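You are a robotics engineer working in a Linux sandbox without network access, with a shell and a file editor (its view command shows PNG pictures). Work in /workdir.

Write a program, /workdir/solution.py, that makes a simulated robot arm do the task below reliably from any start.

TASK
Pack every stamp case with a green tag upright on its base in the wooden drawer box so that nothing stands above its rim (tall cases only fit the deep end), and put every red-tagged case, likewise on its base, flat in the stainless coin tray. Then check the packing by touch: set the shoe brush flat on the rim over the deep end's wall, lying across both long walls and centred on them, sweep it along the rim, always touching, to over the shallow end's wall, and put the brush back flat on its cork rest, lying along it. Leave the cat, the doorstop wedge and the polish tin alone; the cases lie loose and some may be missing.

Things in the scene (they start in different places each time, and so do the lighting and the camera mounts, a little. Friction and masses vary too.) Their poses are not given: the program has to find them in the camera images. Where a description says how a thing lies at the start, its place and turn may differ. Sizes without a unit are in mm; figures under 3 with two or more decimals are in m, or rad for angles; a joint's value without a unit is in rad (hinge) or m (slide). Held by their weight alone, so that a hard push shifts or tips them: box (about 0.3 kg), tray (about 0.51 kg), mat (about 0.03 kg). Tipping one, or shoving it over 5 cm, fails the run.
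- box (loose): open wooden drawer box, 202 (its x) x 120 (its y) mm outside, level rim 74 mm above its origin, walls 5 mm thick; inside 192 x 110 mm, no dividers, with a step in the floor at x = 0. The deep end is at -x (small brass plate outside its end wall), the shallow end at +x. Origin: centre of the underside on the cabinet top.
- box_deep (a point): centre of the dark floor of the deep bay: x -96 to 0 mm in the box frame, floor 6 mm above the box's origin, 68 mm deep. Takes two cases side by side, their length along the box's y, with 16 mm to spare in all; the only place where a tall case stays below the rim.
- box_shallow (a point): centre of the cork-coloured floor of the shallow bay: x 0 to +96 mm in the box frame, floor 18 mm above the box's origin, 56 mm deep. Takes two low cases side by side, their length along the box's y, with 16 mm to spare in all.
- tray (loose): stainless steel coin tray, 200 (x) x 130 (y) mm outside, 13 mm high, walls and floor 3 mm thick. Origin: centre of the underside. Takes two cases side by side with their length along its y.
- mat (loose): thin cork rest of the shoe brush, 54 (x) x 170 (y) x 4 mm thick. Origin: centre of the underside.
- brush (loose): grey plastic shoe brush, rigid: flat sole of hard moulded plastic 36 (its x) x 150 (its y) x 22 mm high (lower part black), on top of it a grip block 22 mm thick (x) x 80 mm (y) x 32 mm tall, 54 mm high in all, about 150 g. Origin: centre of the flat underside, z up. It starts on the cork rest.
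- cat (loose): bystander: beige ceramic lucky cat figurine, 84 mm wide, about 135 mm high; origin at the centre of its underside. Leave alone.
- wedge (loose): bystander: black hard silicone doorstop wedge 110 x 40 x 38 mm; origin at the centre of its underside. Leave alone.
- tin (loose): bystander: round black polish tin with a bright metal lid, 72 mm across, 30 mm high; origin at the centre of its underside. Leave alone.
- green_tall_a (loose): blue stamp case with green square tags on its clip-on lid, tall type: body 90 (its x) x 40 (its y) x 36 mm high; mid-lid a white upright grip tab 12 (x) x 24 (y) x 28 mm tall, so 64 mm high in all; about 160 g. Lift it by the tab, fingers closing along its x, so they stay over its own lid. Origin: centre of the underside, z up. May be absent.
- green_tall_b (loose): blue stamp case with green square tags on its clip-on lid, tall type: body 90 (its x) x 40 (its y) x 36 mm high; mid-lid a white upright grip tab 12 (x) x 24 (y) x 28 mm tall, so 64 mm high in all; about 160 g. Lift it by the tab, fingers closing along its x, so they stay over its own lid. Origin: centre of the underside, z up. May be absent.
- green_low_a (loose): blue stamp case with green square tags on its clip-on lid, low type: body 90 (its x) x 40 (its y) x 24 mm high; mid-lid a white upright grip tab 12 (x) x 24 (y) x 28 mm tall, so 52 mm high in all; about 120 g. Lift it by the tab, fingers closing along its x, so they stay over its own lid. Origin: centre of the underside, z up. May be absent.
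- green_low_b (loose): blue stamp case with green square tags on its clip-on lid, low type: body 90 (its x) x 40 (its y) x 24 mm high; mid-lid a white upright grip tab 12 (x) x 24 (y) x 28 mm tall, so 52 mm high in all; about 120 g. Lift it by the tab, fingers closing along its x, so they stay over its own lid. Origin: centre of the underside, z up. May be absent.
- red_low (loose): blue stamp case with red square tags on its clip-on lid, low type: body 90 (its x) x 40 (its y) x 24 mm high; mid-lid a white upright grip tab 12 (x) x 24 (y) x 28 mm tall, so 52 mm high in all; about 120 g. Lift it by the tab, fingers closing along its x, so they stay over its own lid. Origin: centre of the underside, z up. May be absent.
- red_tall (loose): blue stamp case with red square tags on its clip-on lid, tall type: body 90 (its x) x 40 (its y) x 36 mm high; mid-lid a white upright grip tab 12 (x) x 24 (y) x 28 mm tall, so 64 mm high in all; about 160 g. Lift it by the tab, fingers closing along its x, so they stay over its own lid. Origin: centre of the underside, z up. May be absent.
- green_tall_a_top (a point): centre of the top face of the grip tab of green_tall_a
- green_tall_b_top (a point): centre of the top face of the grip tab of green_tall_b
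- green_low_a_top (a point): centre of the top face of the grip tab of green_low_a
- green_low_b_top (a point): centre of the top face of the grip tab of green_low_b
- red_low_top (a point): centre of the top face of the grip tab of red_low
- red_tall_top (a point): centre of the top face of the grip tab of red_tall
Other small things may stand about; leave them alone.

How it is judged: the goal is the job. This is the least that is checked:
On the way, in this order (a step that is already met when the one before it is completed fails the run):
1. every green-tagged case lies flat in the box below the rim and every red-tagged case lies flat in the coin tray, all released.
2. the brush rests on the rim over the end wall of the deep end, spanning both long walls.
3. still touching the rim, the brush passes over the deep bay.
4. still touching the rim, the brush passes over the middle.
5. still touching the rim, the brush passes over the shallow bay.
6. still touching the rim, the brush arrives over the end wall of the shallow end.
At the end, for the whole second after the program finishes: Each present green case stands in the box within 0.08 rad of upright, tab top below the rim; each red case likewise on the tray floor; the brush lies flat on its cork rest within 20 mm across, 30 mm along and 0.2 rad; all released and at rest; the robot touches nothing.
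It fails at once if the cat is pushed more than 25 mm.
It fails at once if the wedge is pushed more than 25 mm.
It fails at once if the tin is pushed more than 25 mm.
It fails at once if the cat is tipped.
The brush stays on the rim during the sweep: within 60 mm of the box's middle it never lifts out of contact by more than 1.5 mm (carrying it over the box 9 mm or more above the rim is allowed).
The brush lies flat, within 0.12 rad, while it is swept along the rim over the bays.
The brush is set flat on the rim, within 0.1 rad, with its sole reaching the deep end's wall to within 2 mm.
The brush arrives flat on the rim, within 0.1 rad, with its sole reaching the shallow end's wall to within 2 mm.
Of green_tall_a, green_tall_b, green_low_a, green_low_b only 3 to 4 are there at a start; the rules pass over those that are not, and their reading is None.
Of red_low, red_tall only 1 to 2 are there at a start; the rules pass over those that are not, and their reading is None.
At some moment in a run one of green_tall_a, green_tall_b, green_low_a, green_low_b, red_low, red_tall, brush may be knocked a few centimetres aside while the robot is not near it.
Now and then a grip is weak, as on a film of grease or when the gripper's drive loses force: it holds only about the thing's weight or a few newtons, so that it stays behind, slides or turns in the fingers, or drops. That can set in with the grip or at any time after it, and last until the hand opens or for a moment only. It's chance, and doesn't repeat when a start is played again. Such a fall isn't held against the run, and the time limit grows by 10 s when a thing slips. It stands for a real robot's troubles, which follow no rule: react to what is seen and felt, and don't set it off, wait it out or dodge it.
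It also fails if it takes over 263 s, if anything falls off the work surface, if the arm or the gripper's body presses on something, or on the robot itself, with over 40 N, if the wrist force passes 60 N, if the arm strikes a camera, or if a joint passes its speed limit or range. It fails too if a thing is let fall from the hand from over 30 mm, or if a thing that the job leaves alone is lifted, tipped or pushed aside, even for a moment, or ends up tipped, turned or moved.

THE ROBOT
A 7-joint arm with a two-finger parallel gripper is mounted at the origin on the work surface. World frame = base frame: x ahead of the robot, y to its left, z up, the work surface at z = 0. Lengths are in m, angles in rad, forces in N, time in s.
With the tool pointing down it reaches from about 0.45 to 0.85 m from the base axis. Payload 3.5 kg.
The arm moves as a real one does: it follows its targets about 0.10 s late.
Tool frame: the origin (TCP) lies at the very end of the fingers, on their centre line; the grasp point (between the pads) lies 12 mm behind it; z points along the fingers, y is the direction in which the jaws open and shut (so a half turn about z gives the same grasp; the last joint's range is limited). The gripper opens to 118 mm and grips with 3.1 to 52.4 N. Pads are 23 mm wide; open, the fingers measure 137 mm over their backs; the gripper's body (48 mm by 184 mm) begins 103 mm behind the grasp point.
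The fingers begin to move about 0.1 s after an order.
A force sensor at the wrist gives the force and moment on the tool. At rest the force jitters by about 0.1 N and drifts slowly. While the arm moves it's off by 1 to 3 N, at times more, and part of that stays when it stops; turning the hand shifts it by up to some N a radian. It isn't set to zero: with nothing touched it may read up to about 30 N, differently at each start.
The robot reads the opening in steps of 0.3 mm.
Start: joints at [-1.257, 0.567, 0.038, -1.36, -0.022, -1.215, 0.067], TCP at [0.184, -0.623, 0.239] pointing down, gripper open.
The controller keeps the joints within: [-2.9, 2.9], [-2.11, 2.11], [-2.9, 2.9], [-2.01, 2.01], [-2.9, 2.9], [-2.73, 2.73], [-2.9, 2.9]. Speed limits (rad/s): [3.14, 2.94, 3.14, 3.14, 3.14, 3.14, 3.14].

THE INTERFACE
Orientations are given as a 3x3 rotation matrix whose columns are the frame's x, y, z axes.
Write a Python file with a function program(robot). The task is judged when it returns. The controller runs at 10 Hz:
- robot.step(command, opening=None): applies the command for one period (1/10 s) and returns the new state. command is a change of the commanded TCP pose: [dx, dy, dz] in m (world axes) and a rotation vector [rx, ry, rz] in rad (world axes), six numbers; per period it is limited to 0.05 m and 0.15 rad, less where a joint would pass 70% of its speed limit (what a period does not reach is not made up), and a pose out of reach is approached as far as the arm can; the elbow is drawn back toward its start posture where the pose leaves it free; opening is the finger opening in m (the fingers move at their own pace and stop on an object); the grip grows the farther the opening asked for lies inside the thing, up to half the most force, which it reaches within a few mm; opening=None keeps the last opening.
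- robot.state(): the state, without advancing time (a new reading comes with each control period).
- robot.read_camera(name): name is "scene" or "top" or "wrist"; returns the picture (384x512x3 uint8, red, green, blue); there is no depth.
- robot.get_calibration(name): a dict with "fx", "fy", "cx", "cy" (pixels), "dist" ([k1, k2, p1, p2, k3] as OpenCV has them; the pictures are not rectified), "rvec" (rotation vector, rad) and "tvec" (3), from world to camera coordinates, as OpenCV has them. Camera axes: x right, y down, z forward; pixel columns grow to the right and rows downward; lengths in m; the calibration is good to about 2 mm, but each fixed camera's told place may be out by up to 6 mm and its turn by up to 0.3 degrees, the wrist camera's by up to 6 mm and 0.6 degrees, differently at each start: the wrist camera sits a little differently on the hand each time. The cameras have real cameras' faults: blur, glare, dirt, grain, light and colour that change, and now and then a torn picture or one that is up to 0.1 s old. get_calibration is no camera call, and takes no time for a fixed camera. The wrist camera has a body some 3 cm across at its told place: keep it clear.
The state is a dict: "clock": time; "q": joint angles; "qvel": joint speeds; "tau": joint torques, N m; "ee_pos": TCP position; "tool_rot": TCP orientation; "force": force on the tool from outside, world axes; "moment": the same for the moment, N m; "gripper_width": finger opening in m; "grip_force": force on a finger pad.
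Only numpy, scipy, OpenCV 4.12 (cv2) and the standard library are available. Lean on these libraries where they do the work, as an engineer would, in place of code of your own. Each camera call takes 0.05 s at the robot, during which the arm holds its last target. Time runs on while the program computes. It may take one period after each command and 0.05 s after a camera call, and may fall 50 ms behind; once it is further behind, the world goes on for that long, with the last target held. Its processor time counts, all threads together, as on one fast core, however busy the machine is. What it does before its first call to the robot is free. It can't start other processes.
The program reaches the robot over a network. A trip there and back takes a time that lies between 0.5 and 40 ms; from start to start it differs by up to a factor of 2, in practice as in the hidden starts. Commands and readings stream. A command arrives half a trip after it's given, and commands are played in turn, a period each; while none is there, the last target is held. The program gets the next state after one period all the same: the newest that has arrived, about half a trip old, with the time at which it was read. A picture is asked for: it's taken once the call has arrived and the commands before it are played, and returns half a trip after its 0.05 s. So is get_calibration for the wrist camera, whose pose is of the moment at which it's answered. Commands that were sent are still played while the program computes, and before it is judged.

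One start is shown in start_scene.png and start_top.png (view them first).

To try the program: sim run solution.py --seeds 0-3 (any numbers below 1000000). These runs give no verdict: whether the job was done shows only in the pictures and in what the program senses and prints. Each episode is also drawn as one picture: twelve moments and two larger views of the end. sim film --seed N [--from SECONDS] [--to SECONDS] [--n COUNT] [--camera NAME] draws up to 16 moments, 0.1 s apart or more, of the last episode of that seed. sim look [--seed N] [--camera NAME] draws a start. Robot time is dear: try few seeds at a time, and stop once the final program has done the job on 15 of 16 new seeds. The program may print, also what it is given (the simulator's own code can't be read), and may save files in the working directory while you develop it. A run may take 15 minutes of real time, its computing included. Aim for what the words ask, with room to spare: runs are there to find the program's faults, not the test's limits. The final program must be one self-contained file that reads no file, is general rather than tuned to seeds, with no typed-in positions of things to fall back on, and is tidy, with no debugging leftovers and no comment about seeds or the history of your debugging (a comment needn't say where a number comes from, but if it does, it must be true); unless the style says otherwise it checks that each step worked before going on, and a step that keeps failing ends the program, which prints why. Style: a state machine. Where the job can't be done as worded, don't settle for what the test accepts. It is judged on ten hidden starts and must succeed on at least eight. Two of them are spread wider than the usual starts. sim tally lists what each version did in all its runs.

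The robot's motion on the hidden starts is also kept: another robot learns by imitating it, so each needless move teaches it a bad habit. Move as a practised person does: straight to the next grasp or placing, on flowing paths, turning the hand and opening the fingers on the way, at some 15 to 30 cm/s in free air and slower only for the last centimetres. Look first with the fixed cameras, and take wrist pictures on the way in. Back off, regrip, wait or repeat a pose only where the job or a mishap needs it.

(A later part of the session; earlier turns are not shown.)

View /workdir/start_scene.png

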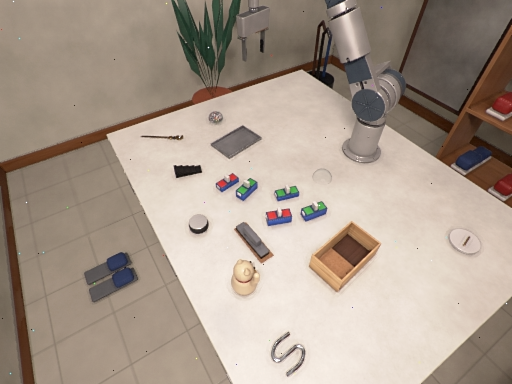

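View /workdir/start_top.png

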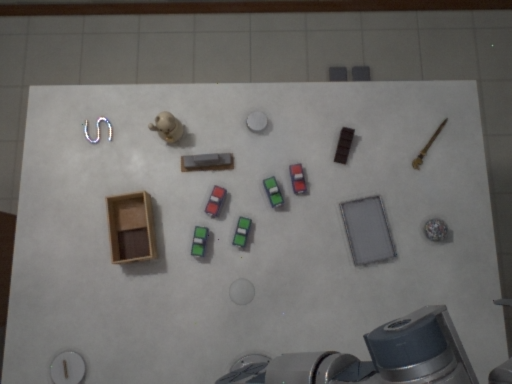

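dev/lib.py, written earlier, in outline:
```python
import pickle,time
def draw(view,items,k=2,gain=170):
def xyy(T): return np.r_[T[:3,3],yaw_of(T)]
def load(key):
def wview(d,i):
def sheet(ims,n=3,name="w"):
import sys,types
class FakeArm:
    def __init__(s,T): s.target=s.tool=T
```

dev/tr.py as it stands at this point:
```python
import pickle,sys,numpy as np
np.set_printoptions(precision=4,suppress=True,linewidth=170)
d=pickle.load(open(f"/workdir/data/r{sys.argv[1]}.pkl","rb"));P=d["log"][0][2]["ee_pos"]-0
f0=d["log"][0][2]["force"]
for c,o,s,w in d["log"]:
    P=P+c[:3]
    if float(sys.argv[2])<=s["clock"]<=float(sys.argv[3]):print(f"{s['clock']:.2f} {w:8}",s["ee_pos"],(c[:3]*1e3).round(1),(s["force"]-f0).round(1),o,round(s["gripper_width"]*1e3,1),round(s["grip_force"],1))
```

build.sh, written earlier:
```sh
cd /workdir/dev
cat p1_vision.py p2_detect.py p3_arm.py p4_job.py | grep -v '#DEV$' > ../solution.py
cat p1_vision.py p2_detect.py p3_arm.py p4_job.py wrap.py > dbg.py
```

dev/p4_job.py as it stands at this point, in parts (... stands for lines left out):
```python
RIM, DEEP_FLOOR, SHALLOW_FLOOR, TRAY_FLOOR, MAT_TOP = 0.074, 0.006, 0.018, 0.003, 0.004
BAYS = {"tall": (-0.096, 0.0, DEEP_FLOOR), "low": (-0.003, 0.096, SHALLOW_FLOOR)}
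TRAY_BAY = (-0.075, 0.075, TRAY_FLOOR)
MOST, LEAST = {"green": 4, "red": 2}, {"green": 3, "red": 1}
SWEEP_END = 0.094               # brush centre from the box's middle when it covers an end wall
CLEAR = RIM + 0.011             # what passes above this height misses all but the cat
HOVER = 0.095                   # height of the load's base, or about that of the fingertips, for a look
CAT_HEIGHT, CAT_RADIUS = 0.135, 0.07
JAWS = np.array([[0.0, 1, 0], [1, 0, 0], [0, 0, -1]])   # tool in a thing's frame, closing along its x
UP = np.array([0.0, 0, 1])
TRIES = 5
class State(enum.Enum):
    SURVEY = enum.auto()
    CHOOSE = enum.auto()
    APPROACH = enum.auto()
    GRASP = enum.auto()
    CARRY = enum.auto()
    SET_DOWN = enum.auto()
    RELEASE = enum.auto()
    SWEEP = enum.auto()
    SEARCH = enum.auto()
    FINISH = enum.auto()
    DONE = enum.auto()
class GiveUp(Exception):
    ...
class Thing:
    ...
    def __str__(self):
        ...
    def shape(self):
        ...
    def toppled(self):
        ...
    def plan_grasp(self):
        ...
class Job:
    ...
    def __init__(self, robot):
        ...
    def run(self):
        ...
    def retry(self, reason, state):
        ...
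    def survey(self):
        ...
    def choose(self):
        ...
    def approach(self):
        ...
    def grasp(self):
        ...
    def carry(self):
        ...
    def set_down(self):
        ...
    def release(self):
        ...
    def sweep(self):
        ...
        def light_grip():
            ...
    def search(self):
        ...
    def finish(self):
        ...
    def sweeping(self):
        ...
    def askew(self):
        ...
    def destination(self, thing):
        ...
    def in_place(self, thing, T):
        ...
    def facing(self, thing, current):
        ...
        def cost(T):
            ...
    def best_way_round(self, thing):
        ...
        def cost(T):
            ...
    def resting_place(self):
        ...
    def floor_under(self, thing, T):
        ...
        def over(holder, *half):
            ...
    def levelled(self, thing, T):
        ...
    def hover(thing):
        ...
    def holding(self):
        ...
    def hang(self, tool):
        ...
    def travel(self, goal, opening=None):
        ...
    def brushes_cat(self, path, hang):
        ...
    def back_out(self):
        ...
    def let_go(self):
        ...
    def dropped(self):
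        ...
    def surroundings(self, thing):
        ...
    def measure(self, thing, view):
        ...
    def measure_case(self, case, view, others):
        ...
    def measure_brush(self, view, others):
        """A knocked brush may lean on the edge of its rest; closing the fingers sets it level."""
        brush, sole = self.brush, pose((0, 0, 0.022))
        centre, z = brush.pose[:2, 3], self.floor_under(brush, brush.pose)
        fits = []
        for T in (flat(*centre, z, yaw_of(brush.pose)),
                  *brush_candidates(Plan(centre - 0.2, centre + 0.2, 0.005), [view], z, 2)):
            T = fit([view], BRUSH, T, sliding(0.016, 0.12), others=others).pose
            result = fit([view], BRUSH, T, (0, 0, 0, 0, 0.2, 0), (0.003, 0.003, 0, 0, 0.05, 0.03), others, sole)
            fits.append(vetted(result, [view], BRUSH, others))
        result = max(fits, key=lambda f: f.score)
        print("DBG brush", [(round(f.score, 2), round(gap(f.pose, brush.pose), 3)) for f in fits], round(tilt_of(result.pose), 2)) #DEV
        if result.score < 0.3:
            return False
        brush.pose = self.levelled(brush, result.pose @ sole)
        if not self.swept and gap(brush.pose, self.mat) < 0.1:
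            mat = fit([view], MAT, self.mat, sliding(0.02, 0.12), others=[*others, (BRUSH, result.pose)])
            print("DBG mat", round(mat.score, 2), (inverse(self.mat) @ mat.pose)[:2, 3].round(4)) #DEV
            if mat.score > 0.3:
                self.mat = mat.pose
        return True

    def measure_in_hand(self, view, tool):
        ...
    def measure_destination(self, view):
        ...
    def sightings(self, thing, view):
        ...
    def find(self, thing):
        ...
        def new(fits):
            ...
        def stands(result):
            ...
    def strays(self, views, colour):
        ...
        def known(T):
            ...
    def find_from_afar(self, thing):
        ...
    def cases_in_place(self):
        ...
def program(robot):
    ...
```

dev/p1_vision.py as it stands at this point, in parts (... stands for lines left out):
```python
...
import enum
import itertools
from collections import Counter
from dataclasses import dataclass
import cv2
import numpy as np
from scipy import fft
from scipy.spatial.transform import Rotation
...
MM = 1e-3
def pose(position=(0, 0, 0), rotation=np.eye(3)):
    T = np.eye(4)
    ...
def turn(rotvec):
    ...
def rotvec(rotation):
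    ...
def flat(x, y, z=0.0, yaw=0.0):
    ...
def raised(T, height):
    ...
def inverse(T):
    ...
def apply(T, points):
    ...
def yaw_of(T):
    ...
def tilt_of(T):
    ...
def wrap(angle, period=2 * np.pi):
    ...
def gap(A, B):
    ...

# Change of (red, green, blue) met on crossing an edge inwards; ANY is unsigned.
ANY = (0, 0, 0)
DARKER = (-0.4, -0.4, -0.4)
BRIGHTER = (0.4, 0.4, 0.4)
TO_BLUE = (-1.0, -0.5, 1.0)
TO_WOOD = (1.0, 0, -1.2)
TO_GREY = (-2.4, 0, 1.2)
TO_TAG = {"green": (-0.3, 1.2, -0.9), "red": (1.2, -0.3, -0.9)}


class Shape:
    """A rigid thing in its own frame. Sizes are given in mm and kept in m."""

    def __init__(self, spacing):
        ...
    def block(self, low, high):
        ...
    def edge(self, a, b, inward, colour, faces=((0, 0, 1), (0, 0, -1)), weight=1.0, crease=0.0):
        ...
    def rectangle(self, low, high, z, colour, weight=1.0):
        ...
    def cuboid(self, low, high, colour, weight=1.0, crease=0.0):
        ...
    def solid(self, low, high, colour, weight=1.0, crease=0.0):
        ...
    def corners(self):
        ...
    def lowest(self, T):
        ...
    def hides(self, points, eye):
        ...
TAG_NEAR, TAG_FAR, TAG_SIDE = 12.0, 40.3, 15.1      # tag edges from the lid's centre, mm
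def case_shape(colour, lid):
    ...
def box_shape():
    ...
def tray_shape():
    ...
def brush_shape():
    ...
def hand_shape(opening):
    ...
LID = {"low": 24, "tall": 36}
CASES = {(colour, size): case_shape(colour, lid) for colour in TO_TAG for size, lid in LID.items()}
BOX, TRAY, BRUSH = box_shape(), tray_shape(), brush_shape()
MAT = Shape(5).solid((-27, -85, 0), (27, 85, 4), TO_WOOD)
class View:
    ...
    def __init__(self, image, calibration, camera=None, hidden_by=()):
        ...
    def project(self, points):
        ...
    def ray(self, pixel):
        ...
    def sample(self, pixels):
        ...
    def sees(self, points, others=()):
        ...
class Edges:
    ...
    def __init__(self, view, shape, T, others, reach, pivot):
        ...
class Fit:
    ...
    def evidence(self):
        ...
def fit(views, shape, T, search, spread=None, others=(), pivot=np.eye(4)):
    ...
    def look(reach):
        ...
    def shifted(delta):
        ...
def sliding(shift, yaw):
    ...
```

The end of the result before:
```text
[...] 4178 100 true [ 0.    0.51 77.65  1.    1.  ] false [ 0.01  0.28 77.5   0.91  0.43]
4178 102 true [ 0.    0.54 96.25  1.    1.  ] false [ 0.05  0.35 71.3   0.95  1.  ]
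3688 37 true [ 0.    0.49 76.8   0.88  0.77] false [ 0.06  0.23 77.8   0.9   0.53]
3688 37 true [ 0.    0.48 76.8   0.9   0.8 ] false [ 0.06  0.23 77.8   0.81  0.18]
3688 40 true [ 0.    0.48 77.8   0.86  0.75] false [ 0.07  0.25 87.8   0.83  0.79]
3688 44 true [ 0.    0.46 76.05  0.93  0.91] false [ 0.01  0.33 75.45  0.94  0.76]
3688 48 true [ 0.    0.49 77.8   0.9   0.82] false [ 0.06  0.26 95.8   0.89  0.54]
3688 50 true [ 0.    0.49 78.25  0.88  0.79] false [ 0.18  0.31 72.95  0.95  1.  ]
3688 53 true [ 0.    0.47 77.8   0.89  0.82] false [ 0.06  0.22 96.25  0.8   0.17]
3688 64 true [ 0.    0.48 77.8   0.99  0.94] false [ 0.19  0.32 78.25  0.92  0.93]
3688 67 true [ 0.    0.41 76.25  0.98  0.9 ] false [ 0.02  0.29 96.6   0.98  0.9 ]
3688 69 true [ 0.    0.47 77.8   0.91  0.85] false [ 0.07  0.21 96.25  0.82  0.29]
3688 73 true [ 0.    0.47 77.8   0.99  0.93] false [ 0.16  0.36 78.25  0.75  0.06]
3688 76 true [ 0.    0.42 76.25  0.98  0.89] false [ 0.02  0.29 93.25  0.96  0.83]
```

```bash
cd /workdir/dev; sed -i 's/TO_GREY = (-2.4, 0, 1.2)/TO_GREY = (-3.0, 0, 2.1)/' p1_vision.py
python3 - <<'E'
s=open("p4_job.py").read()
s=s.replace("        result = max(fits, key=lambda f: f.score)\n        print(\"DBG brush","        result = max(fits, key=lambda f: f.score - 0.7 * gap(f.pose, brush.pose))\n        print(\"DBG brush")
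s=s.replace("        if result.score < 0.3:\n            return False\n        brush.pose","        if result.score < 0.27:\n            return False\n        brush.pose")
open("p4_job.py","w").write(s)
E
sh build.sh; cd ..; mkdir -p logs; sim run dev/dbg.py --seeds 3-6 > logs/a.txt; grep -vE "DBG (grasp|cal)" logs/a.txt | cut -c1-200
```

```text
seed 3: ran (53.2 s, 1.13 s of it while the program computed)
  peaks (forces smoothed over 0.04 s; joint_speed as a share of its limit): {'wrist_N': 19.39, 'joint_speed': 0.34}
  printed:
    DBG survey [0.51, 0.55, 0.45, 0.85] [('low', 0.56), ('low', 0.55), ('tall', 0.54), ('low', 0.54)]
    DBG measure low red case {'low': 0.65, 'tall': 0.51} [ 0.0013 -0.0012]
    DBG hand 0.72 [ 0.0001 -0.0008] 0.72 [-0.0006  0.0001  0.0003] 0.01 
    DBG tray 0.57 [0.0002 0.0022 0.0023] 0.011
    DBG down [-0.0004  0.0006 -0.0005] [-0.4 -0.   0.2]
    DBG release 0.66 [ 0.0013 -0.0012 -0.    ] [-0.005 -0.005  0.002]
    DBG measure low green case {'low': 0.68, 'tall': 0.47} [ 0.0015 -0.002 ]
    DBG hand 0.69 [0.     0.0023] 0.69 [0.0017 0.     0.0002] 0.03 
    DBG box 0.43 [-0.0007  0.0004  0.0001] 0.013
    DBG down [-0.      0.0003 -0.0006] [-0.2 -0.1 -0.5]
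    DBG release 0.4 [ 0.0004  0.0002 -0.0001] [-0.001 -0.007  0.004]
    DBG measure tall green case {'low': 0.55, 'tall': 0.66} [ 0.     -0.0024]
    DBG hand 0.72 [0.0001 0.0004] 0.72 [0.0001 0.     0.0004] 0.01 
    DBG box 0.57 [-0.0013  0.0014 -0.    ] -0.0
    DBG down [-0.0001  0.0003 -0.0006] [-0.  -0.2  0.5]
    DBG release 0.61 [ 0.0005  0.0005 -0.    ] [ 0.001 -0.006  0.005]
    DBG measure low green case {'low': 0.7, 'tall': 0.49} [ 0.0001 -0.0012]
    DBG hand 0.7 [0.     0.0004] 0.7 [-0.      0.      0.0003] 0.01 
    DBG box 0.48 [ 0.0006 -0.0018 -0.0001] 0.001
    DBG down [-0.0002  0.0003 -0.0002] [ 0.  -0.2  0.4]
    DBG release 0.58 [ 0.0003 -0.0003 -0.0005] [-0.001 -0.007  0.002]
    DBG brush [(0.04, 0.02), (0.45, 0.077), (0.45, 0.077)] 0.05
    DBG mat 0.54 [ 0.0007 -0.0001]
    DBG red [(0.42, 0.0072), (0.58, 0.007)]
    36.2 s, brush: it has moved
    DBG brush [(0.43, 0.004), (0.43, 0.004), (0.43, 0.003)] 0.2
    DBG mat 0.55 [-0.0004  0.0002]
    DBG red [(0.37, 0.006), (0.59, 0.007)]
    DBG hand 0.47 [0.0009 0.0011] 0.14 [-0.0129  0.0005 -0.0153] 0.3 
    DBG box 0.55 [-0.0012  0.0023 -0.0014] -0.001
    DBG down [ 0.0003 -0.     -0.0009] [-0.3  0.8  2.6]
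    DBG box 0.55 [ 0.0007 -0.0021 -0.    ] -0.001
    DBG swept -0.0014 26.2
    DBG hand 0.66 [-0.0005  0.001 ] 0.67 [-0.0013 -0.0004  0.0001] 0.07 
    DBG mat 0.58 [ 0.0001  0.0024 -0.0002] -0.011
    DBG down [ 0.      0.0001 -0.0006] [ 0.  -0.1 -0.1]
    DBG release 0.51 [-0.      0.      0.0008] [ 0.009 -0.002 -0.004]
    DBG red [(0.41, 0.0108), (0.58, 0.0071)]
    Done
    KEY 3688
seed 4: ran (64.21 s, 0.92 s of it while the program computed)
  peaks (forces smoothed over 0.04 s; joint_speed as a share of its limit): {'wrist_N': 15.38, 'joint_speed': 0.36}
  printed:
    DBG survey [0.54, 0.55, 0.47, 0.72] [('tall', 0.55), ('tall', 0.53), ('tall', 0.53), ('tall', 0.5), ('low', 0.54), ('tall', 0.52)]
    DBG measure tall green case {'low': 0.56, 'tall': 0.67} [-0.0043 -0.0025]
    DBG hand 0.66 [ 0.0002 -0.0009] 0.67 [-0.0016  0.0001  0.0009] 0.01 
    DBG box 0.58 [ 0.0049  0.0017 -0.0002] 0.015
    DBG down [-0.0004  0.0006 -0.0004] [-0.4  0.1  0.3]
    DBG release 0.57 [ 0.0018 -0.0013 -0.0002] [ 0.005 -0.006  0.003]
    DBG measure tall green case {'low': 0.63, 'tall': 0.49} [0.0008 0.0025]
    DBG hand 0.67 [ 0.0002 -0.0001] 0.67 [-0.0003  0.0002  0.0003] 0.01 
    DBG box 0.43 [-0.0007 -0.0017 -0.0006] 0.001
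    DBG down [-0.      0.0004 -0.0002] [-0.1  0.  -0.1]
    DBG release 0.53 [ 0.0005 -0.0005 -0.0005] [ 0.002 -0.001  0.003]
    DBG measure tall green case {'low': 0.63, 'tall': 0.48} [0.0024 0.0037]
    DBG hand 0.67 [ 0.0002 -0.0002] 0.67 [-0.0005  0.0002  0.0003] 0.01 
    DBG box 0.55 [-0.0004  0.001  -0.0004] 0.001
    DBG down [-0.0006 -0.0009 -0.0004] [ 0.1 -0.   0. ]
    DBG release 0.53 [-0.0009 -0.0007 -0.0003] [-0.004 -0.002  0.002]
    DBG measure tall red case {'low': 0.59, 'tall': 0.68} [-0.0045 -0.0022]
    DBG hand 0.69 [0.0001 0.0001] 0.69 [-0.0002  0.      0.0006] 0.0 
    DBG tray 0.47 [-0.002   0.0014 -0.0031] 0.008
    DBG down [-0.0001  0.0002 -0.0006] [-0.2  0.2  0. ]
    DBG release 0.61 [-0.0001 -0.0005 -0.0003] [ 0.002 -0.004  0.005]
    DBG measure low red case {'low': 0.68, 'tall': 0.48} [ 0.0042 -0.0001]
    DBG hand 0.7 [ 0.0002 -0.0017] 0.7 [-0.0016  0.0002  0.0003] 0.01 
    DBG tray 0.49 [ 0.0039 -0.0037 -0.0005] 0.0
    DBG down [-0.0001  0.0003 -0.0003] [-0.1 -0.3  0.2]
    DBG release 0.6 [ 0.0005  0.     -0.0003] [-0.003 -0.002  0.001]
    DBG measure tall green case {'low': 0.55, 'tall': 0.66} [-0.0045 -0.0008]
    DBG hand 0.66 [ 0.0002 -0.0005] 0.66 [-0.0008  0.0001  0.0003] 0.01 
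    DBG box 0.49 [ 0.0003  0.0015 -0.0003] 0.002
    DBG down [ 0.      0.0003 -0.0006] [ 0.4 -0.2  0.3]
    DBG release 0.48 [ 0.0004 -0.0002 -0.0001] [-0.004 -0.002  0.004]
    DBG brush [(0.59, 0.011), (0.07, 0.194), (0.07, 0.159)] 0.07
    DBG mat 0.49 [0.0053 0.0015]
    DBG red [(0.45, 0.0068), (0.46, 0.0047)]
    DBG red [(0.47, 0.0071), (0.47, 0.0056)]
    DBG hand 0.56 [ 0.0003 -0.0004] 0.57 [-0.0013  0.0004 -0.0001] 0.03 
    DBG box 0.42 [ 0.0014 -0.0011 -0.0015] -0.006
    DBG down [-0.0003 -0.     -0.0001] [-0.5  0.7 13.5]
    DBG box 0.53 [ 0.0009 -0.0021 -0.001 ] 0.003
    DBG swept 0.0007 26.2
    DBG hand 0.67 [-0.0001  0.0008] 0.69 [ 0.0002  0.0001 -0.003 ] 0.02 
    DBG mat 0.56 [-0.0004 -0.0027 -0.0002] -0.004
    DBG down [-0.0003 -0.0001 -0.0006] [ 0.4 -0.2  0.1]
    DBG release 0.51 [-0.     -0.0006  0.0009] [0.006 0.002 0.003]
    DBG red [(0.45, 0.0066), (0.46, 0.0052)]
    DBG red [(0.47, 0.0069), (0.47, 0.0058)]
    Done
    KEY 8561
seed 5: ran (67.98 s, 0.92 s of it while the program computed)
  peaks (forces smoothed over 0.04 s; joint_speed as a share of its limit): {'wrist_N': 40.51, 'joint_speed': 0.45}
  printed:
    DBG survey [0.51, 0.53, 0.44, 0.83] [('tall', 0.58), ('low', 0.57), ('tall', 0.57), ('low', 0.56), ('tall', 0.56), ('low', 0.53)]
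    DBG measure tall green case {'low': 0.54, 'tall': 0.64} [-0.0012 -0.0007]
    DBG hand 0.71 [ 0.     -0.0005] 0.71 [-0.0009  0.      0.0004] 0.01 
    DBG box 0.58 [-0.0005  0.0027 -0.0002] 0.012
    DBG down [-0.0002  0.0004 -0.0006] [ 0.3 -0.1  0.4]
    DBG release 0.6 [0.0006 0.0007 0.    ] [ 0.006 -0.006  0.   ]
    DBG measure low red case {'low': 0.73, 'tall': 0.55} [ 0.0011 -0.0004]
    DBG hand 0.71 [0.0001 0.0009] 0.71 [ 0.0012  0.0001 -0.0003] 0.01 
    DBG tray 0.52 [-0.0031  0.0012  0.0017] 0.013
    DBG down [-0.0003  0.0011  0.0002] [-5.6  1.9 27.6]
    DBG release 0.59 [ 0.0012 -0.0001 -0.0003] [-0.004 -0.006  0.001]
    DBG measure tall red case {'low': 0.58, 'tall': 0.64} [-0.0011  0.0001]
    DBG hand 0.73 [0.0001 0.0004] 0.73 [0.0002 0.0001 0.0003] 0.0 
    DBG tray 0.53 [ 0.0022 -0.0005  0.0027] -0.002
    DBG down [ 0.0001  0.0005 -0.0007] [-0.  -0.2  0.4]
    DBG release 0.57 [ 0.0004  0.0004 -0.0001] [ 0.001 -0.005  0.004]
    DBG measure low green case {'low': 0.66, 'tall': 0.53} [-0.001   0.0006]
    DBG hand 0.71 [0.0001 0.0001] 0.71 [-0.0002  0.0001  0.0002] 0.01 
    DBG box 0.39 [ 0.0015 -0.0026 -0.0004] 0.002
    DBG down [-0.0003  0.0003  0.0001] [0.1 1.  2.3]
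    DBG release 0.56 [ 0.0004 -0.0006 -0.0006] [ 0.002 -0.005  0.004]
    DBG measure low green case {'low': 0.64, 'tall': 0.48} [-0.002  -0.0004]
    DBG hand 0.72 [ 0.0001 -0.    ] 0.72 [0.     0.     0.0002] 0.0 
    DBG box 0.5 [-0.0009  0.0011 -0.0002] -0.003
    DBG down [-0.0001  0.0002 -0.0005] [-0.   0.1  0. ]
    DBG release 0.52 [ 0.0004  0.0001 -0.0002] [-0.004 -0.007  0.004]
    DBG measure tall green case {'low': 0.58, 'tall': 0.7} [ 0.0007 -0.0002]
    DBG hand 0.7 [0.0001 0.0006] 0.7 [0.0003 0.0001 0.0006] 0.0 
    DBG box 0.51 [ 0.0014  0.0006 -0.0002] 0.001
    DBG down [-0.0001  0.0002 -0.0004] [-0.3 -0.3  0.6]
    DBG release 0.47 [ 0.0001  0.0001 -0.0002] [ 0.002 -0.006  0.004]
    DBG brush [(0.65, 0.007), (0.65, 0.007), (0.14, 0.022)] 0.01
    DBG mat 0.54 [ 0.0019 -0.0006]
    DBG red [(0.08, 0.0128), (0.59, 0.0067)]
    DBG red [(0.44, 0.0047), (0.59, 0.0068)]
    52.2 s, brush: it stayed behind
    DBG brush [(0.56, 0.004), (0.56, 0.004), (0.18, 0.021)] 0.03
    DBG mat 0.5 [-0.0012  0.0011]
    DBG red [(0.08, 0.0179), (0.6, 0.0065)]
    DBG red [(0.43, 0.0069), (0.6, 0.0066)]
    DBG hand 0.56 [0.0003 0.0006] 0.58 [-0.0009  0.0003 -0.0002] 0.04 
    DBG box 0.5 [-0.0009  0.0015 -0.0013] -0.003
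    DBG down [ 0.0005  0.     -0.0003] [ 0.3  5.  22.8]
    DBG box 0.51 [-0.0003 -0.0023 -0.    ] -0.001
    DBG swept -0.0003 26.2
    DBG hand 0.72 [-0.0001 -0.0001] 0.73 [-0.0016  0.     -0.0005] 0.05 
    DBG mat 0.59 [ 0.0004  0.0015 -0.0002] -0.005
    DBG down [ 0.0003  0.     -0.0006] [ 0.1 -0.2  0.3]
    DBG release 0.61 [0.0002 0.0003 0.0006] [0.011 0.01  0.001]
    DBG red [(0.08, 0.0007), (0.62, 0.0241)]
    DBG red [(0.4, 0.0048), (0.6, 0.005)]
    Done
    KEY 2482
seed 6: ran (51.65 s, 0.92 s of it while the program computed)
  peaks (forces smoothed over 0.04 s; joint_speed as a share of its limit): {'wrist_N': 27.33, 'joint_speed': 0.44}
  printed:
    DBG survey [0.53, 0.5, 0.43, 0.85] [('low', 0.57), ('tall', 0.56), ('tall', 0.56), ('tall', 0.55), ('tall', 0.56)]
    DBG measure tall green case {'low': 0.45, 'tall': 0.55} [-0.0003 -0.0018]
    DBG hand 0.61 [ 0.0002 -0.0005] 0.61 [-0.0007  0.0002  0.0001] 0.01 
    DBG box 0.58 [-0.0009  0.0017 -0.0005] 0.011
    DBG down [-0.0001  0.0002 -0.0001] [ 0.2 -0.2  0.2]
    DBG release 0.46 [ 0.0005 -0.     -0.0002] [ 0.006 -0.005 -0.001]
    DBG measure tall green case {'low': 0.47, 'tall': 0.53} [-0.0002 -0.0009]
    DBG hand 0.53 [ 0.0002 -0.0003] 0.54 [ 0.0002  0.0002 -0.0004] 0.02 
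    DBG box 0.51 [ 0.0016 -0.0008 -0.0013] -0.001
    DBG down [-0.0002  0.0008  0.0002] [-3.   1.8 18.9]
    DBG release 0.51 [ 0.001   0.0009 -0.0001] [ 0.021 -0.005  0.001]
    DBG measure tall green case {'low': 0.56, 'tall': 0.41} [ 0.0036 -0.0018]
    DBG hand 0.61 [ 0.0002 -0.0005] 0.61 [-0.0005  0.0002 -0.0001] 0.0 
    DBG box 0.34 [ 0.0002  0.0027 -0.0006] -0.017
    DBG down [-0.      0.0004 -0.0003] [0.2 0.3 0.6]
    DBG release 0.51 [ 0.0006  0.0005 -0.0002] [-0.    -0.003 -0.009]
    DBG measure tall red case {'low': 0.49, 'tall': 0.57} [ 0.0001 -0.0013]
    DBG hand 0.68 [ 0.0001 -0.    ] 0.68 [-0.0002  0.0001  0.0003] 0.0 
    DBG tray 0.47 [ 0.0038 -0.0008 -0.0024] 0.006
    DBG down [ 0.      0.0003 -0.0006] [ 0.1 -0.2 -0.2]
    DBG release 0.55 [ 0.0003  0.0004 -0.0001] [ 0.003 -0.003  0.002]
    DBG measure low green case {'low': 0.56, 'tall': 0.42} [-0.0025 -0.0012]
    DBG hand 0.63 [0.0002 0.0004] 0.63 [0.0003 0.0002 0.0003] 0.0 
    DBG box 0.44 [-0.0012  0.0008 -0.0008] 0.002
    DBG down [-0.0001  0.0004 -0.0003] [-0.1 -0.4 -0. ]
    DBG release 0.43 [ 0.0005 -0.     -0.0002] [ 0.    -0.001 -0.003]
    DBG brush [(0.53, 0.006), (0.16, 0.042), (0.13, 0.172)] 0.1
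    DBG mat 0.45 [ 0.0027 -0.0008]
    DBG red [(0.5, 0.0089), (0.52, 0.0044)]
    DBG hand 0.52 [ 0.0004 -0.0019] 0.52 [-0.0026  0.0004 -0.0018] 0.02 
    DBG box 0.42 [ 0.0006  0.0022 -0.0012] -0.003
    DBG down [ 0.     -0.0001  0.0001] [-1.1  0.8  7.3]
    DBG box 0.48 [-0.0005 -0.0025 -0.0007] 0.0
    DBG swept -0.0005 26.2
    DBG hand 0.62 [-0.0001 -0.0006] 0.63 [-0.0011  0.0001 -0.0023] 0.02 
    DBG mat 0.51 [-0.0008 -0.0003 -0.0003] -0.002
    DBG down [ 0.0003  0.     -0.0006] [0.  0.1 0.2]
    DBG release 0.52 [0.0002 0.0003 0.0004] [ 0.005  0.004 -0.001]
    DBG red [(0.51, 0.0088), (0.52, 0.0041)]
    Done
    KEY 5846
seed 3 drawn, picture: /workdir/pics/film_22_3.png
seed 4 drawn, picture: /workdir/pics/film_22_4.png
seed 5 drawn, picture: /workdir/pics/film_22_5.png
seed 6 drawn, picture: /workdir/pics/film_22_6.png
4 run
```

View /workdir/pics/film_22_5.png

```bash
cd /workdir/dev; sim tally | tail -4; python3 - <<'E'
from lib import *
d=load("2482");f0=d["log"][0][2]["force"]
for c,o,s,w in d["log"]:
    if np.linalg.norm(s["force"]-f0)>8: print(round(s["clock"],1),w,(s["force"]-f0).round(1))
print([(n,round(t,1)) for n,i,t,_ in d["snaps"]])
E
python3 tr.py 2482 14.5 18.5; python3 tr.py 2482 51 53.5;python3 tr.py 2482 57.5 63.3
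```

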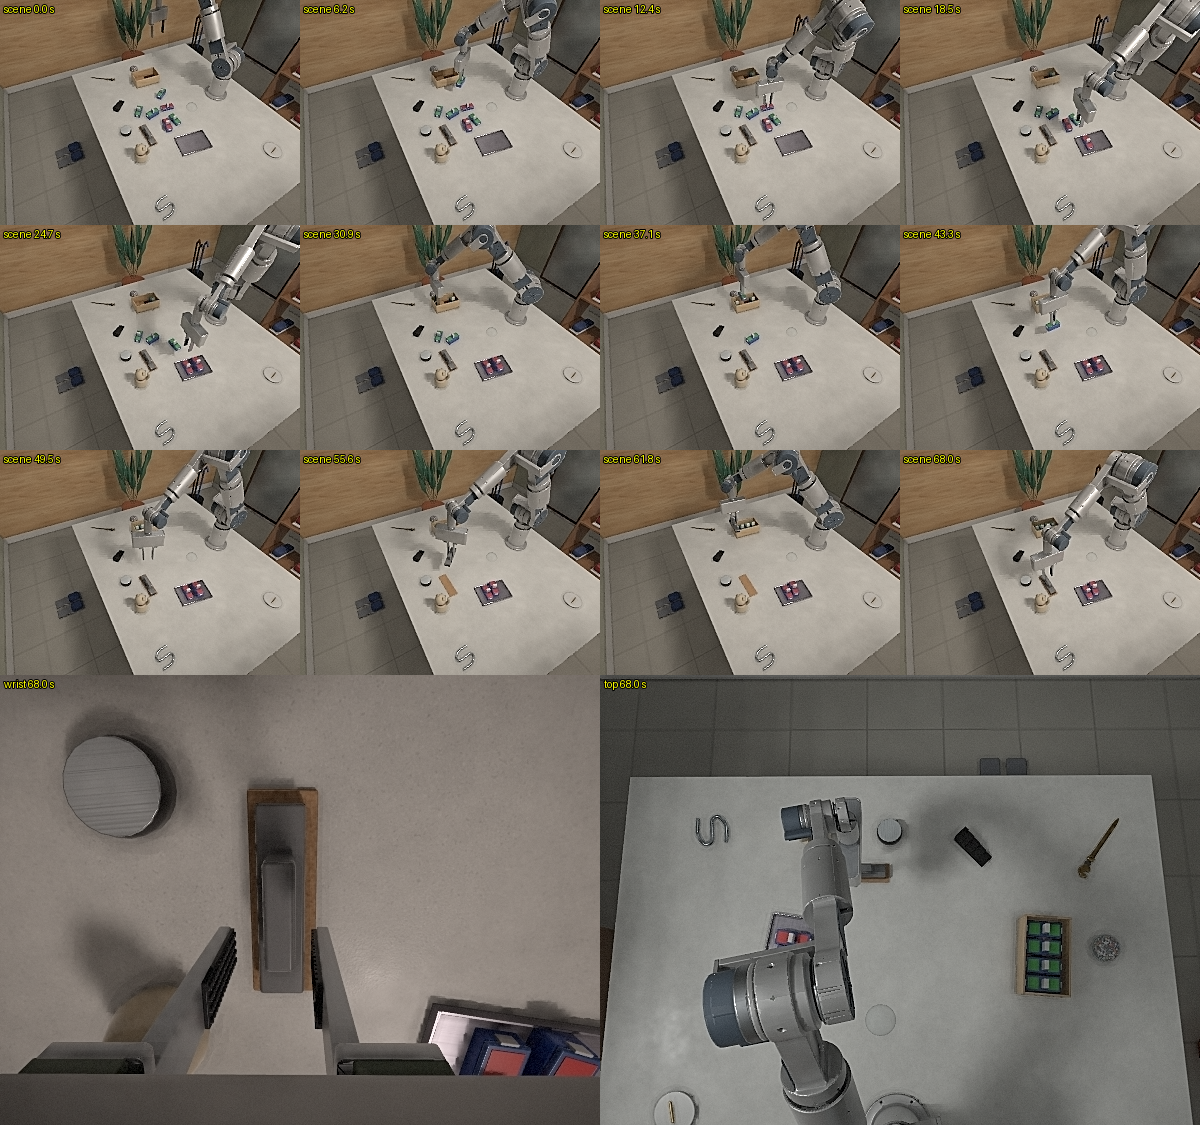

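```text
version 5, dev/dbg.py: 1 runs, on seeds 2; peak wrist force 13 N, highest fall 0 mm, largest shift of a thing to be left alone 0 mm
version 6, dev/dbg.py: 2 runs, on seeds 2-3; peak wrist force 31 N, highest fall 0 mm, largest shift of a thing to be left alone 0 mm
version 7, dev/dbg.py: 4 runs, on seeds 3-6; peak wrist force 40 N, highest fall 0 mm, largest shift of a thing to be left alone 0 mm
The program as it stands hasn't run.
17.2 SET_DOWN [-6.   1.1 26.5]
17.3 RELEASE [-5.4 -0.  24.9]
20.4 CARRY [-2.5  1.  13.2]
30.7 RELEASE [-4.1  6.6 27. ]
46.8 RELEASE [-2.9  1.5 15.3]
59.2 SET_DOWN [ 0.7  5.  21.3]
59.3 SWEEP [ 1.4  9.4 40.6]
59.4 SWEEP [-0.4  6.9 29.1]
[('SURVEY', 0.0), ('CHOOSE', 1.3), ('APPROACH', 1.3), ('GRASP', 4.1), ('CARRY', 5.2), ('SET_DOWN', 7.7), ('RELEASE', 8.8), ('CHOOSE', 9.0), ('APPROACH', 9.0), ('GRASP', 11.8), ('CARRY', 12.9), ('SET_DOWN', 16.0), ('RELEASE', 17.2), ('CHOOSE', 17.5), ('APPROACH', 17.5), ('GRASP', 19.2), ('CARRY', 20.3), ('SET_DOWN', 22.2), ('RELEASE', 23.4), ('CHOOSE', 23.7), ('APPROACH', 23.7), ('GRASP', 25.6), ('CARRY', 26.7), ('SET_DOWN', 29.6), ('RELEASE', 30.6), ('CHOOSE', 30.9), ('APPROACH', 30.9), ('GRASP', 33.3), ('CARRY', 34.4), ('SET_DOWN', 36.9), ('RELEASE', 37.9), ('CHOOSE', 38.2), ('APPROACH', 38.2), ('GRASP', 41.2), ('CARRY', 42.3), ('SET_DOWN', 45.6), ('RELEASE', 46.7), ('CHOOSE', 47.0), ('APPROACH', 47.0), ('GRASP', 50.6), ('CARRY', 51.7), ('APPROACH', 52.2), ('GRASP', 52.8), ('CARRY', 53.9), ('SET_DOWN', 58.5), ('SWEEP', 59.2), ('CARRY', 61.7), ('SET_DOWN', 64.3), ('RELEASE', 65.5), ('CHOOSE', 65.8), ('FINISH', 65.8)]
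14.52 CARRY    [0.4649 0.0667 0.1475] [ 3.4 18.   0. ] [-0.3 -1.1 -0.9] None 11.8 26.2
14.62 CARRY    [0.4685 0.0846 0.1476] [ 2.9 18.   0. ] [ 0.2 -1.6 -0.7] None 11.8 26.2
14.72 CARRY    [0.4716 0.1025 0.1476] [ 2.3 17.9  0. ] [ 0.4 -0.7 -0.8] None 11.8 26.2
14.82 CARRY    [0.4741 0.1204 0.1477] [ 1.8 17.9  0. ] [-0.4 -2.1 -1.2] None 11.8 26.2
14.92 CARRY    [0.4761 0.1382 0.1477] [ 1.2 17.7  0. ] [ 0.4 -1.4 -1.4] None 11.8 26.2
15.02 CARRY    [0.4778 0.1554 0.1481] [ 0.7 17.6 -0.1] [ 0.3 -0.2 -0.6] None 11.8 26.2
15.12 CARRY    [0.4792 0.1716 0.149 ] [ 0.2 17.4 -0.4] [-0.5 -0.9 -1.2] None 11.8 26.2
15.22 CARRY    [0.4804 0.1874 0.1499] [-0.3 17.2 -0.8] [-1.4 -1.6 -0.8] None 11.8 26.2
15.32 CARRY    [0.4806 0.2044 0.1495] [-0.8 16.9 -1.5] [-0.2 -1.7 -1.8] None 11.8 26.2
15.42 CARRY    [0.4801 0.2215 0.1482] [-1.1 15.3 -2.3] [-0.3 -1.1 -1.3] None 11.8 26.2
15.52 CARRY    [0.4793 0.2373 0.1461] [-1.1 11.6 -3.2] [-0.9 -0.6 -2. ] None 11.8 26.2
15.62 CARRY    [0.4772 0.2511 0.1429] [-0.9  7.9 -4.2] [-0.4 -0.2 -1.6] None 11.8 26.2
15.72 CARRY    [0.4743 0.2614 0.1388] [-0.5  3.8 -5. ] [-0.7 -0.2 -1.1] None 11.8 26.2
15.82 CARRY    [0.4741 0.2672 0.1334] [-0.1  0.5 -2.7] [-0.2 -1.3 -1.2] None 11.8 26.2
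15.92 CARRY    [0.4746 0.2723 0.1287] [0. 0. 0.] [-1.1 -0.6 -1.5] None 11.8 26.2
16.10 SET_DOWN [0.4751 0.2732 0.127 ] [ 0.2 -0.1 -2.6] [-0.6 -0.6 -0.3] None 11.8 26.2
16.20 SET_DOWN [0.4759 0.2711 0.1244] [ 1.4 -0.7 -7.1] [-0.5 -1.  -0.8] None 11.8 26.2
16.30 SET_DOWN [0.4765 0.2709 0.118 ] [  0.5  -0.3 -11.5] [-0.  -0.9 -0.4] None 11.8 26.2
16.40 SET_DOWN [0.4773 0.2706 0.1081] [  0.    0.  -11.9] [-0.4 -1.3 -0.9] None 11.8 26.2
16.50 SET_DOWN [0.4777 0.2707 0.0977] [  0.    0.  -11.9] [-0.3 -0.6 -0.9] None 11.8 26.2
16.60 SET_DOWN [0.4782 0.2712 0.0873] [  0.    0.  -11.9] [-0.2 -0.4 -1.5] None 11.8 26.2
16.70 SET_DOWN [0.4783 0.2714 0.0757] [  0.    0.  -11.9] [-0.4 -0.9 -0.8] None 11.8 26.2
16.80 SET_DOWN [0.4781 0.2712 0.0628] [  0.    0.  -11.7] [-1.3 -0.6 -0.5] None 11.8 26.2
16.90 SET_DOWN [0.4776 0.2707 0.0496] [ 0.  0. -8.] [-0.2 -0.9 -1.5] None 11.8 26.2
17.00 SET_DOWN [0.477  0.2702 0.0393] [ 0.   0.  -3.1] [ 0.  -0.5 -1. ] None 11.8 26.2
17.10 SET_DOWN [0.4768 0.2698 0.034 ] [ 0.   0.  -0.5] [-0.2 -0.8 -1.3] None 11.8 26.2
17.20 SET_DOWN [0.4766 0.2693 0.0323] [ 0.   0.  -0.5] [-6.   1.1 26.5] None 11.8 26.2
17.30 RELEASE  [0.4769 0.2693 0.0323] [0.  0.  0.7] [-5.4 -0.  24.9] 0.032 11.8 26.2
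17.40 RELEASE  [0.477  0.2692 0.0313] [0. 0. 0.] [-0.5 -0.6 -0.1] None 19.8 0.0
17.57 APPROACH [0.4764 0.2695 0.0315] [0.  0.  2.9] [-0.6 -0.8 -0.1] None 31.6 0.0
17.68 APPROACH [0.4771 0.2692 0.0342] [0.  0.  8.3] [-0.9 -1.  -1.1] None 31.9 0.0
17.77 APPROACH [0.4783 0.2696 0.0412] [ 0.   0.  13.9] [ 0.1 -0.2 -1.4] None 31.9 0.0
17.88 APPROACH [0.4753 0.2677 0.053 ] [ 0.   0.  19.2] [-0.3 -1.4 -1.1] None 31.9 0.0
17.98 APPROACH [0.4746 0.2673 0.0702] [ 0.4 -1.8 16.9] [-0.1 -0.9 -0.6] None 31.9 0.0
18.07 APPROACH [0.4755 0.2673 0.0882] [  2.6 -11.2  11.9] [ 0.2 -0.7  0.3] None 31.9 0.0
18.18 APPROACH [0.4776 0.2609 0.1028] [  4.7 -20.3   7.6] [-1.7  0.6  0.8] 0.038 31.9 0.0
18.27 APPROACH [0.4862 0.2439 0.1142] [  6.  -25.6   3.7] [-0.8  0.6  0.8] 0.038 36.3 0.0
18.38 APPROACH [0.4934 0.2203 0.12  ] [  6.1 -26.2   1. ] [-0.7 -0.   0.7] 0.038 37.6 0.0
18.48 APPROACH [0.4981 0.1934 0.1217] [  6.1 -26.2  -0.5] [ 0.7 -1.5  0.3] 0.038 38.0 0.0
51.08 GRASP    [0.6681 0.1027 0.0635] [  0.    0.  -13.8] [-0.3 -1.7 -0.2] None 48.0 0.0
51.17 GRASP    [0.67   0.1031 0.0495] [ 0.   0.  -8.2] [ 0.4 -1.7 -0. ] None 48.0 0.0
51.27 GRASP    [0.6681 0.1025 0.0388] [ 0.   0.  -2.8] [-0.3 -1.6 -0.5] None 48.0 0.0
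51.38 GRASP    [0.6672 0.1022 0.0344] [0. 0. 0.] [-0.  -1.5 -0.3] None 48.0 0.0
51.48 GRASP    [0.667  0.1022 0.034 ] [0. 0. 0.] [ 0.2 -1.7  0.1] 0.0 48.0 0.0
51.58 GRASP    [0.6665 0.1021 0.034 ] [0. 0. 0.] [ 0.2 -1.6  0.1] 0.0 40.0 0.0
51.67 GRASP    [0.6661 0.102  0.034 ] [0. 0. 0.] [ 0.4 -1.3  0.1] 0.0 21.8 26.2
51.77 CARRY    [0.6656 0.102  0.034 ] [0. 0. 3.] [ 2.1 -1.1  2.7] None 21.8 26.2
51.88 CARRY    [0.665 0.102 0.034] [0.  0.  8.8] [ 0.3 -1.8  0.2] None 21.8 9.8
51.98 CARRY    [0.6626 0.1018 0.0371] [ 0.   0.  14.7] [-0.2 -1.6 -2.1] None 21.8 7.9
52.08 CARRY    [0.6633 0.1019 0.0512] [ 0.   0.  20.6] [-0.3 -2.  -1.2] None 21.8 7.9
52.17 CARRY    [0.6651 0.102  0.0724] [ 0.   0.  20.9] [ 0.  -1.6 -0.5] None 4.0 0.0
52.27 APPROACH [0.6661 0.1022 0.0938] [ 0.   0.  -1.5] [-0.2 -1.9  1.3] None 0.7 0.0
52.38 APPROACH [0.6674 0.1023 0.1018] [ 0.   0.  -1.5] [ 0.5 -1.7  1. ] 0.048 0.3 0.0
52.48 APPROACH [0.6668 0.1022 0.1018] [0. 0. 0.] [ 0.3 -1.7  0.2] 0.048 8.4 0.0
52.92 GRASP    [0.6662 0.1021 0.099 ] [-0.1  0.  -2.8] [ 0.  -1.7  0.3] None 48.0 0.0
53.02 GRASP    [0.6656 0.1019 0.0974] [-0.8  0.2 -8.1] [-0.4 -1.8  0.3] None 48.0 0.0
53.12 GRASP    [0.6684 0.1024 0.0926] [ -1.8   0.4 -13.5] [ 0.5 -1.7  1.2] None 48.0 0.0
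53.23 GRASP    [0.6672 0.1029 0.0802] [ -0.4   0.1 -16.2] [-0.1 -1.7  1. ] None 48.0 0.0
53.33 GRASP    [0.6647 0.103  0.0635] [  0.    0.  -13.6] [ 0.2 -1.8 -0. ] None 48.0 0.0
53.42 GRASP    [0.6634 0.1029 0.0479] [ 0.   0.  -8.1] [-0.1 -1.9 -0.5] None 48.0 0.0
57.52 CARRY    [ 0.4005 -0.2824  0.1485] [ -9.7 -14.1  -0.1] [-0.1  0.2 -1.2] None 21.8 26.2
57.62 CARRY    [ 0.3899 -0.296   0.1479] [ -9.7 -14.1  -0.4] [-0.2 -0.1 -1.4] None 21.8 26.2
57.73 CARRY    [ 0.3805 -0.3103  0.1476] [ -9.7 -14.1  -0.9] [-0.9  0.  -0.5] None 21.8 26.2
57.83 CARRY    [ 0.371  -0.3245  0.1469] [ -9.7 -14.1  -1.5] [-0.2  0.2 -1.3] None 21.8 26.2
57.92 CARRY    [ 0.3614 -0.3386  0.1456] [ -9.1 -13.3  -2.4] [-0.  -0.2 -2.3] None 21.8 26.2
58.02 CARRY    [ 0.3522 -0.3523  0.1435] [ -7.1 -10.4  -3.1] [ 0.4 -0.4 -0.6] None 21.8 26.2
58.12 CARRY    [ 0.3442 -0.3635  0.1405] [-4.9 -7.2 -4. ] [-0.3 -1.2 -0.9] None 21.8 26.2
58.23 CARRY    [ 0.337  -0.3711  0.1371] [-2.5 -3.6 -4.9] [-0.5 -0.2 -0.9] None 21.8 26.2
58.33 CARRY    [ 0.3319 -0.3785  0.1331] [-0.4 -0.5 -2.8] [-1.1 -0.5 -1.6] None 21.8 26.2
58.42 CARRY    [ 0.3336 -0.381   0.1289] [0. 0. 0.] [ 0.  -0.2 -1.7] None 21.8 26.2
58.61 SET_DOWN [ 0.3344 -0.3813  0.1257] [-0.   0.2 -2.5] [ 0.1 -0.1 -1. ] None 21.8 26.2
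58.71 SET_DOWN [ 0.3329 -0.381   0.123 ] [-0.3  1.6 -7.2] [ 0.1 -0.2 -0.9] None 21.8 26.2
58.81 SET_DOWN [ 0.3327 -0.3795  0.1179] [-0.1  0.5 -7.7] [-0.1  0.1 -1. ] None 21.8 26.2
58.91 SET_DOWN [ 0.3325 -0.3785  0.1117] [ 0.  0. -3.] [ 0.2 -0.  -1. ] None 21.8 26.2
59.01 SET_DOWN [ 0.3321 -0.378   0.1066] [ 0.   0.  -0.5] [ 0.3 -0.2 -1.5] None 21.8 26.2
59.11 SET_DOWN [ 0.3315 -0.3782  0.1047] [ 0.   0.  -0.5] [ 0.2 -0.2 -1. ] None 21.8 26.2
59.21 SET_DOWN [ 0.3313 -0.3783  0.1038] [ 0.   0.  -0.5] [ 0.7  5.  21.3] None 21.8 26.2
59.31 SWEEP    [ 0.3313 -0.3783  0.1037] [0.  0.  0.5] [ 1.4  9.4 40.6] 0.02197 21.8 26.2
59.41 SWEEP    [ 0.3314 -0.3783  0.1038] [0. 0. 0.] [-0.4  6.9 29.1] None 21.8 26.2
59.51 SWEEP    [ 0.3313 -0.3786  0.1026] [0. 0. 0.] [ 0.9 -0.5  3.9] None 21.8 2.0
59.61 SWEEP    [ 0.3313 -0.3785  0.1016] [ 3.1 -0.2 -0. ] [ 0.6 -0.6  4.1] 0.02197948431045413 22.2 2.1
59.71 SWEEP    [ 0.3318 -0.378   0.1015] [ 8.7 -0.6 -0. ] [-1.1 -1.1  3.9] 0.021989519257408382 22.2 1.7
59.81 SWEEP    [ 0.3368 -0.3785  0.1021] [10.9 -0.8 -0.1] [-1.3  0.1 -0.3] 0.021996831734943392 21.8 0.2
59.91 SWEEP    [ 0.3483 -0.3811  0.1046] [10.9 -0.8 -0.1] [-0.2 -0.7 -0.7] 0.02199190956221251 21.8 0.4
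60.01 SWEEP    [ 0.3603 -0.382   0.1047] [10.9 -0.8 -0.1] [-1.3  0.5  3.6] 0.02198905524214683 22.2 1.7
60.11 SWEEP    [ 0.3719 -0.3823  0.1041] [10.9 -0.8 -0.1] [-0.7 -0.4  2.1] 0.02199631648144303 22.2 1.0
60.21 SWEEP    [ 0.3836 -0.3825  0.1036] [10.9 -0.8 -0.1] [-0.1 -0.2  1.5] 0.021997883378483636 22.2 0.6
60.31 SWEEP    [ 0.3949 -0.3829  0.1034] [10.9 -0.8 -0.1] [-0.6 -0.2  1.3] 0.02199597712252168 22.2 0.4
60.41 SWEEP    [ 0.4062 -0.3834  0.1033] [10.9 -0.8 -0.1] [-0.4 -0.6  0.6] 0.021992903640330862 21.8 0.4
60.51 SWEEP    [ 0.4175 -0.3839  0.1033] [10.9 -0.8 -0.1] [-0.9  0.1  1.4] 0.021990035239338408 21.8 0.5
60.61 SWEEP    [ 0.4289 -0.3842  0.1033] [10.9 -0.8 -0.1] [-0.7  0.4  1.7] 0.021987742495609353 21.8 0.6
60.71 SWEEP    [ 0.4403 -0.3844  0.1032] [10.9 -0.8 -0.1] [-0.6 -0.2  1.5] 0.021985766213875543 21.8 0.6
60.81 SWEEP    [ 0.4515 -0.3848  0.1031] [10.9 -0.8 -0.1] [-0.4 -0.3  1.2] 0.021984142378317844 21.8 0.6
60.91 SWEEP    [ 0.462  -0.3861  0.1031] [10.9 -0.8 -0.1] [-0.8 -0.3  1.7] 0.02198293360845847 21.8 0.7
61.01 SWEEP    [ 0.4724 -0.3875  0.103 ] [10.9 -0.8 -0.1] [-1.4  0.1  1.6] 0.021981806276611518 21.8 0.7
61.11 SWEEP    [ 0.4829 -0.3888  0.103 ] [10.9 -0.8 -0.1] [-1.6  0.   1.7] 0.021980902325836847 21.8 0.7
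61.21 SWEEP    [ 0.4936 -0.3899  0.1029] [10.9 -0.8 -0.1] [-1.3 -0.2  1.9] 0.021980293259132932 21.8 0.8
61.31 SWEEP    [ 0.5044 -0.3908  0.1028] [ 8.7 -0.6 -0. ] [-0.2 -0.5  1.2] 0.02197993005600078 21.8 0.6
61.41 SWEEP    [ 0.5137 -0.3914  0.1025] [ 3.1 -0.2 -0. ] [-0.1 -0.1  1.6] 0.021977969168582093 21.8 0.7
61.51 SWEEP    [ 0.5183 -0.3916  0.1022] [0. 0. 0.] [-0.6 -0.   1.7] None 21.8 0.9
61.61 SWEEP    [ 0.5189 -0.3918  0.1013] [0. 0. 0.] [-1.   0.3  2. ] 0.0 21.8 0.8
61.79 CARRY    [ 0.5193 -0.3921  0.1009] [0.  0.  3.1] [-0.5  0.4  0.8] None 21.8 26.2
61.89 CARRY    [ 0.52   -0.3926  0.1029] [0.  0.2 8.9] [ 0.8 -0.6 -2. ] None 21.8 26.2
61.99 CARRY    [ 0.5188 -0.3913  0.11  ] [ 2.1  7.3 11.7] [-0.1 -0.6 -1.6] None 21.8 26.2
62.09 CARRY    [ 0.5184 -0.3882  0.1218] [ 5.1 17.3  8.2] [-0.8 -1.6 -1.8] None 21.8 26.2
62.19 CARRY    [ 0.5246 -0.3776  0.1343] [ 7.1 24.2  4.9] [-0.6 -1.6 -0.7] None 21.8 26.2
62.29 CARRY    [ 0.5319 -0.3542  0.1407] [ 7.9 26.7  2.3] [ 0.1  0.1 -0.9] None 21.8 26.2
62.39 CARRY    [ 0.5389 -0.3265  0.1439] [ 7.9 26.8  0.7] [ 0.4 -0.2 -0.8] None 21.8 26.2
62.49 CARRY    [ 0.5463 -0.2987  0.1451] [ 7.9 26.8  0. ] [ 0.6  0.3 -1. ] None 21.8 26.2
62.59 CARRY    [ 0.5543 -0.2718  0.1453] [ 7.9 26.8  0. ] [-0.4 -0.3 -1.7] None 21.8 26.2
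62.69 CARRY    [ 0.5622 -0.245   0.1452] [ 7.9 26.8  0. ] [-0.  -0.7 -1.4] None 21.8 26.2
62.79 CARRY    [ 0.5701 -0.2182  0.1452] [ 7.9 26.8  0. ] [ 0.6  0.3 -1.3] None 21.8 26.2
62.89 CARRY    [ 0.5781 -0.1915  0.1452] [ 7.9 26.8  0. ] [ 0.  -0.7 -0.7] None 21.8 26.2
62.99 CARRY    [ 0.586  -0.1648  0.1452] [ 7.9 26.8  0. ] [ 0.6  0.3 -1.2] None 21.8 26.2
63.09 CARRY    [ 0.5934 -0.138   0.1448] [ 7.9 26.8  0. ] [ 0.2 -0.4 -1. ] None 21.8 26.2
63.19 CARRY    [ 0.5996 -0.1112  0.1441] [ 7.9 26.8  0. ] [-0.8  0.1 -1. ] None 21.8 26.2
63.29 CARRY    [ 0.6079 -0.0847  0.1455] [ 7.9 26.8  0. ] [ 0.4  0.  -0.8] None 21.8 26.2
```

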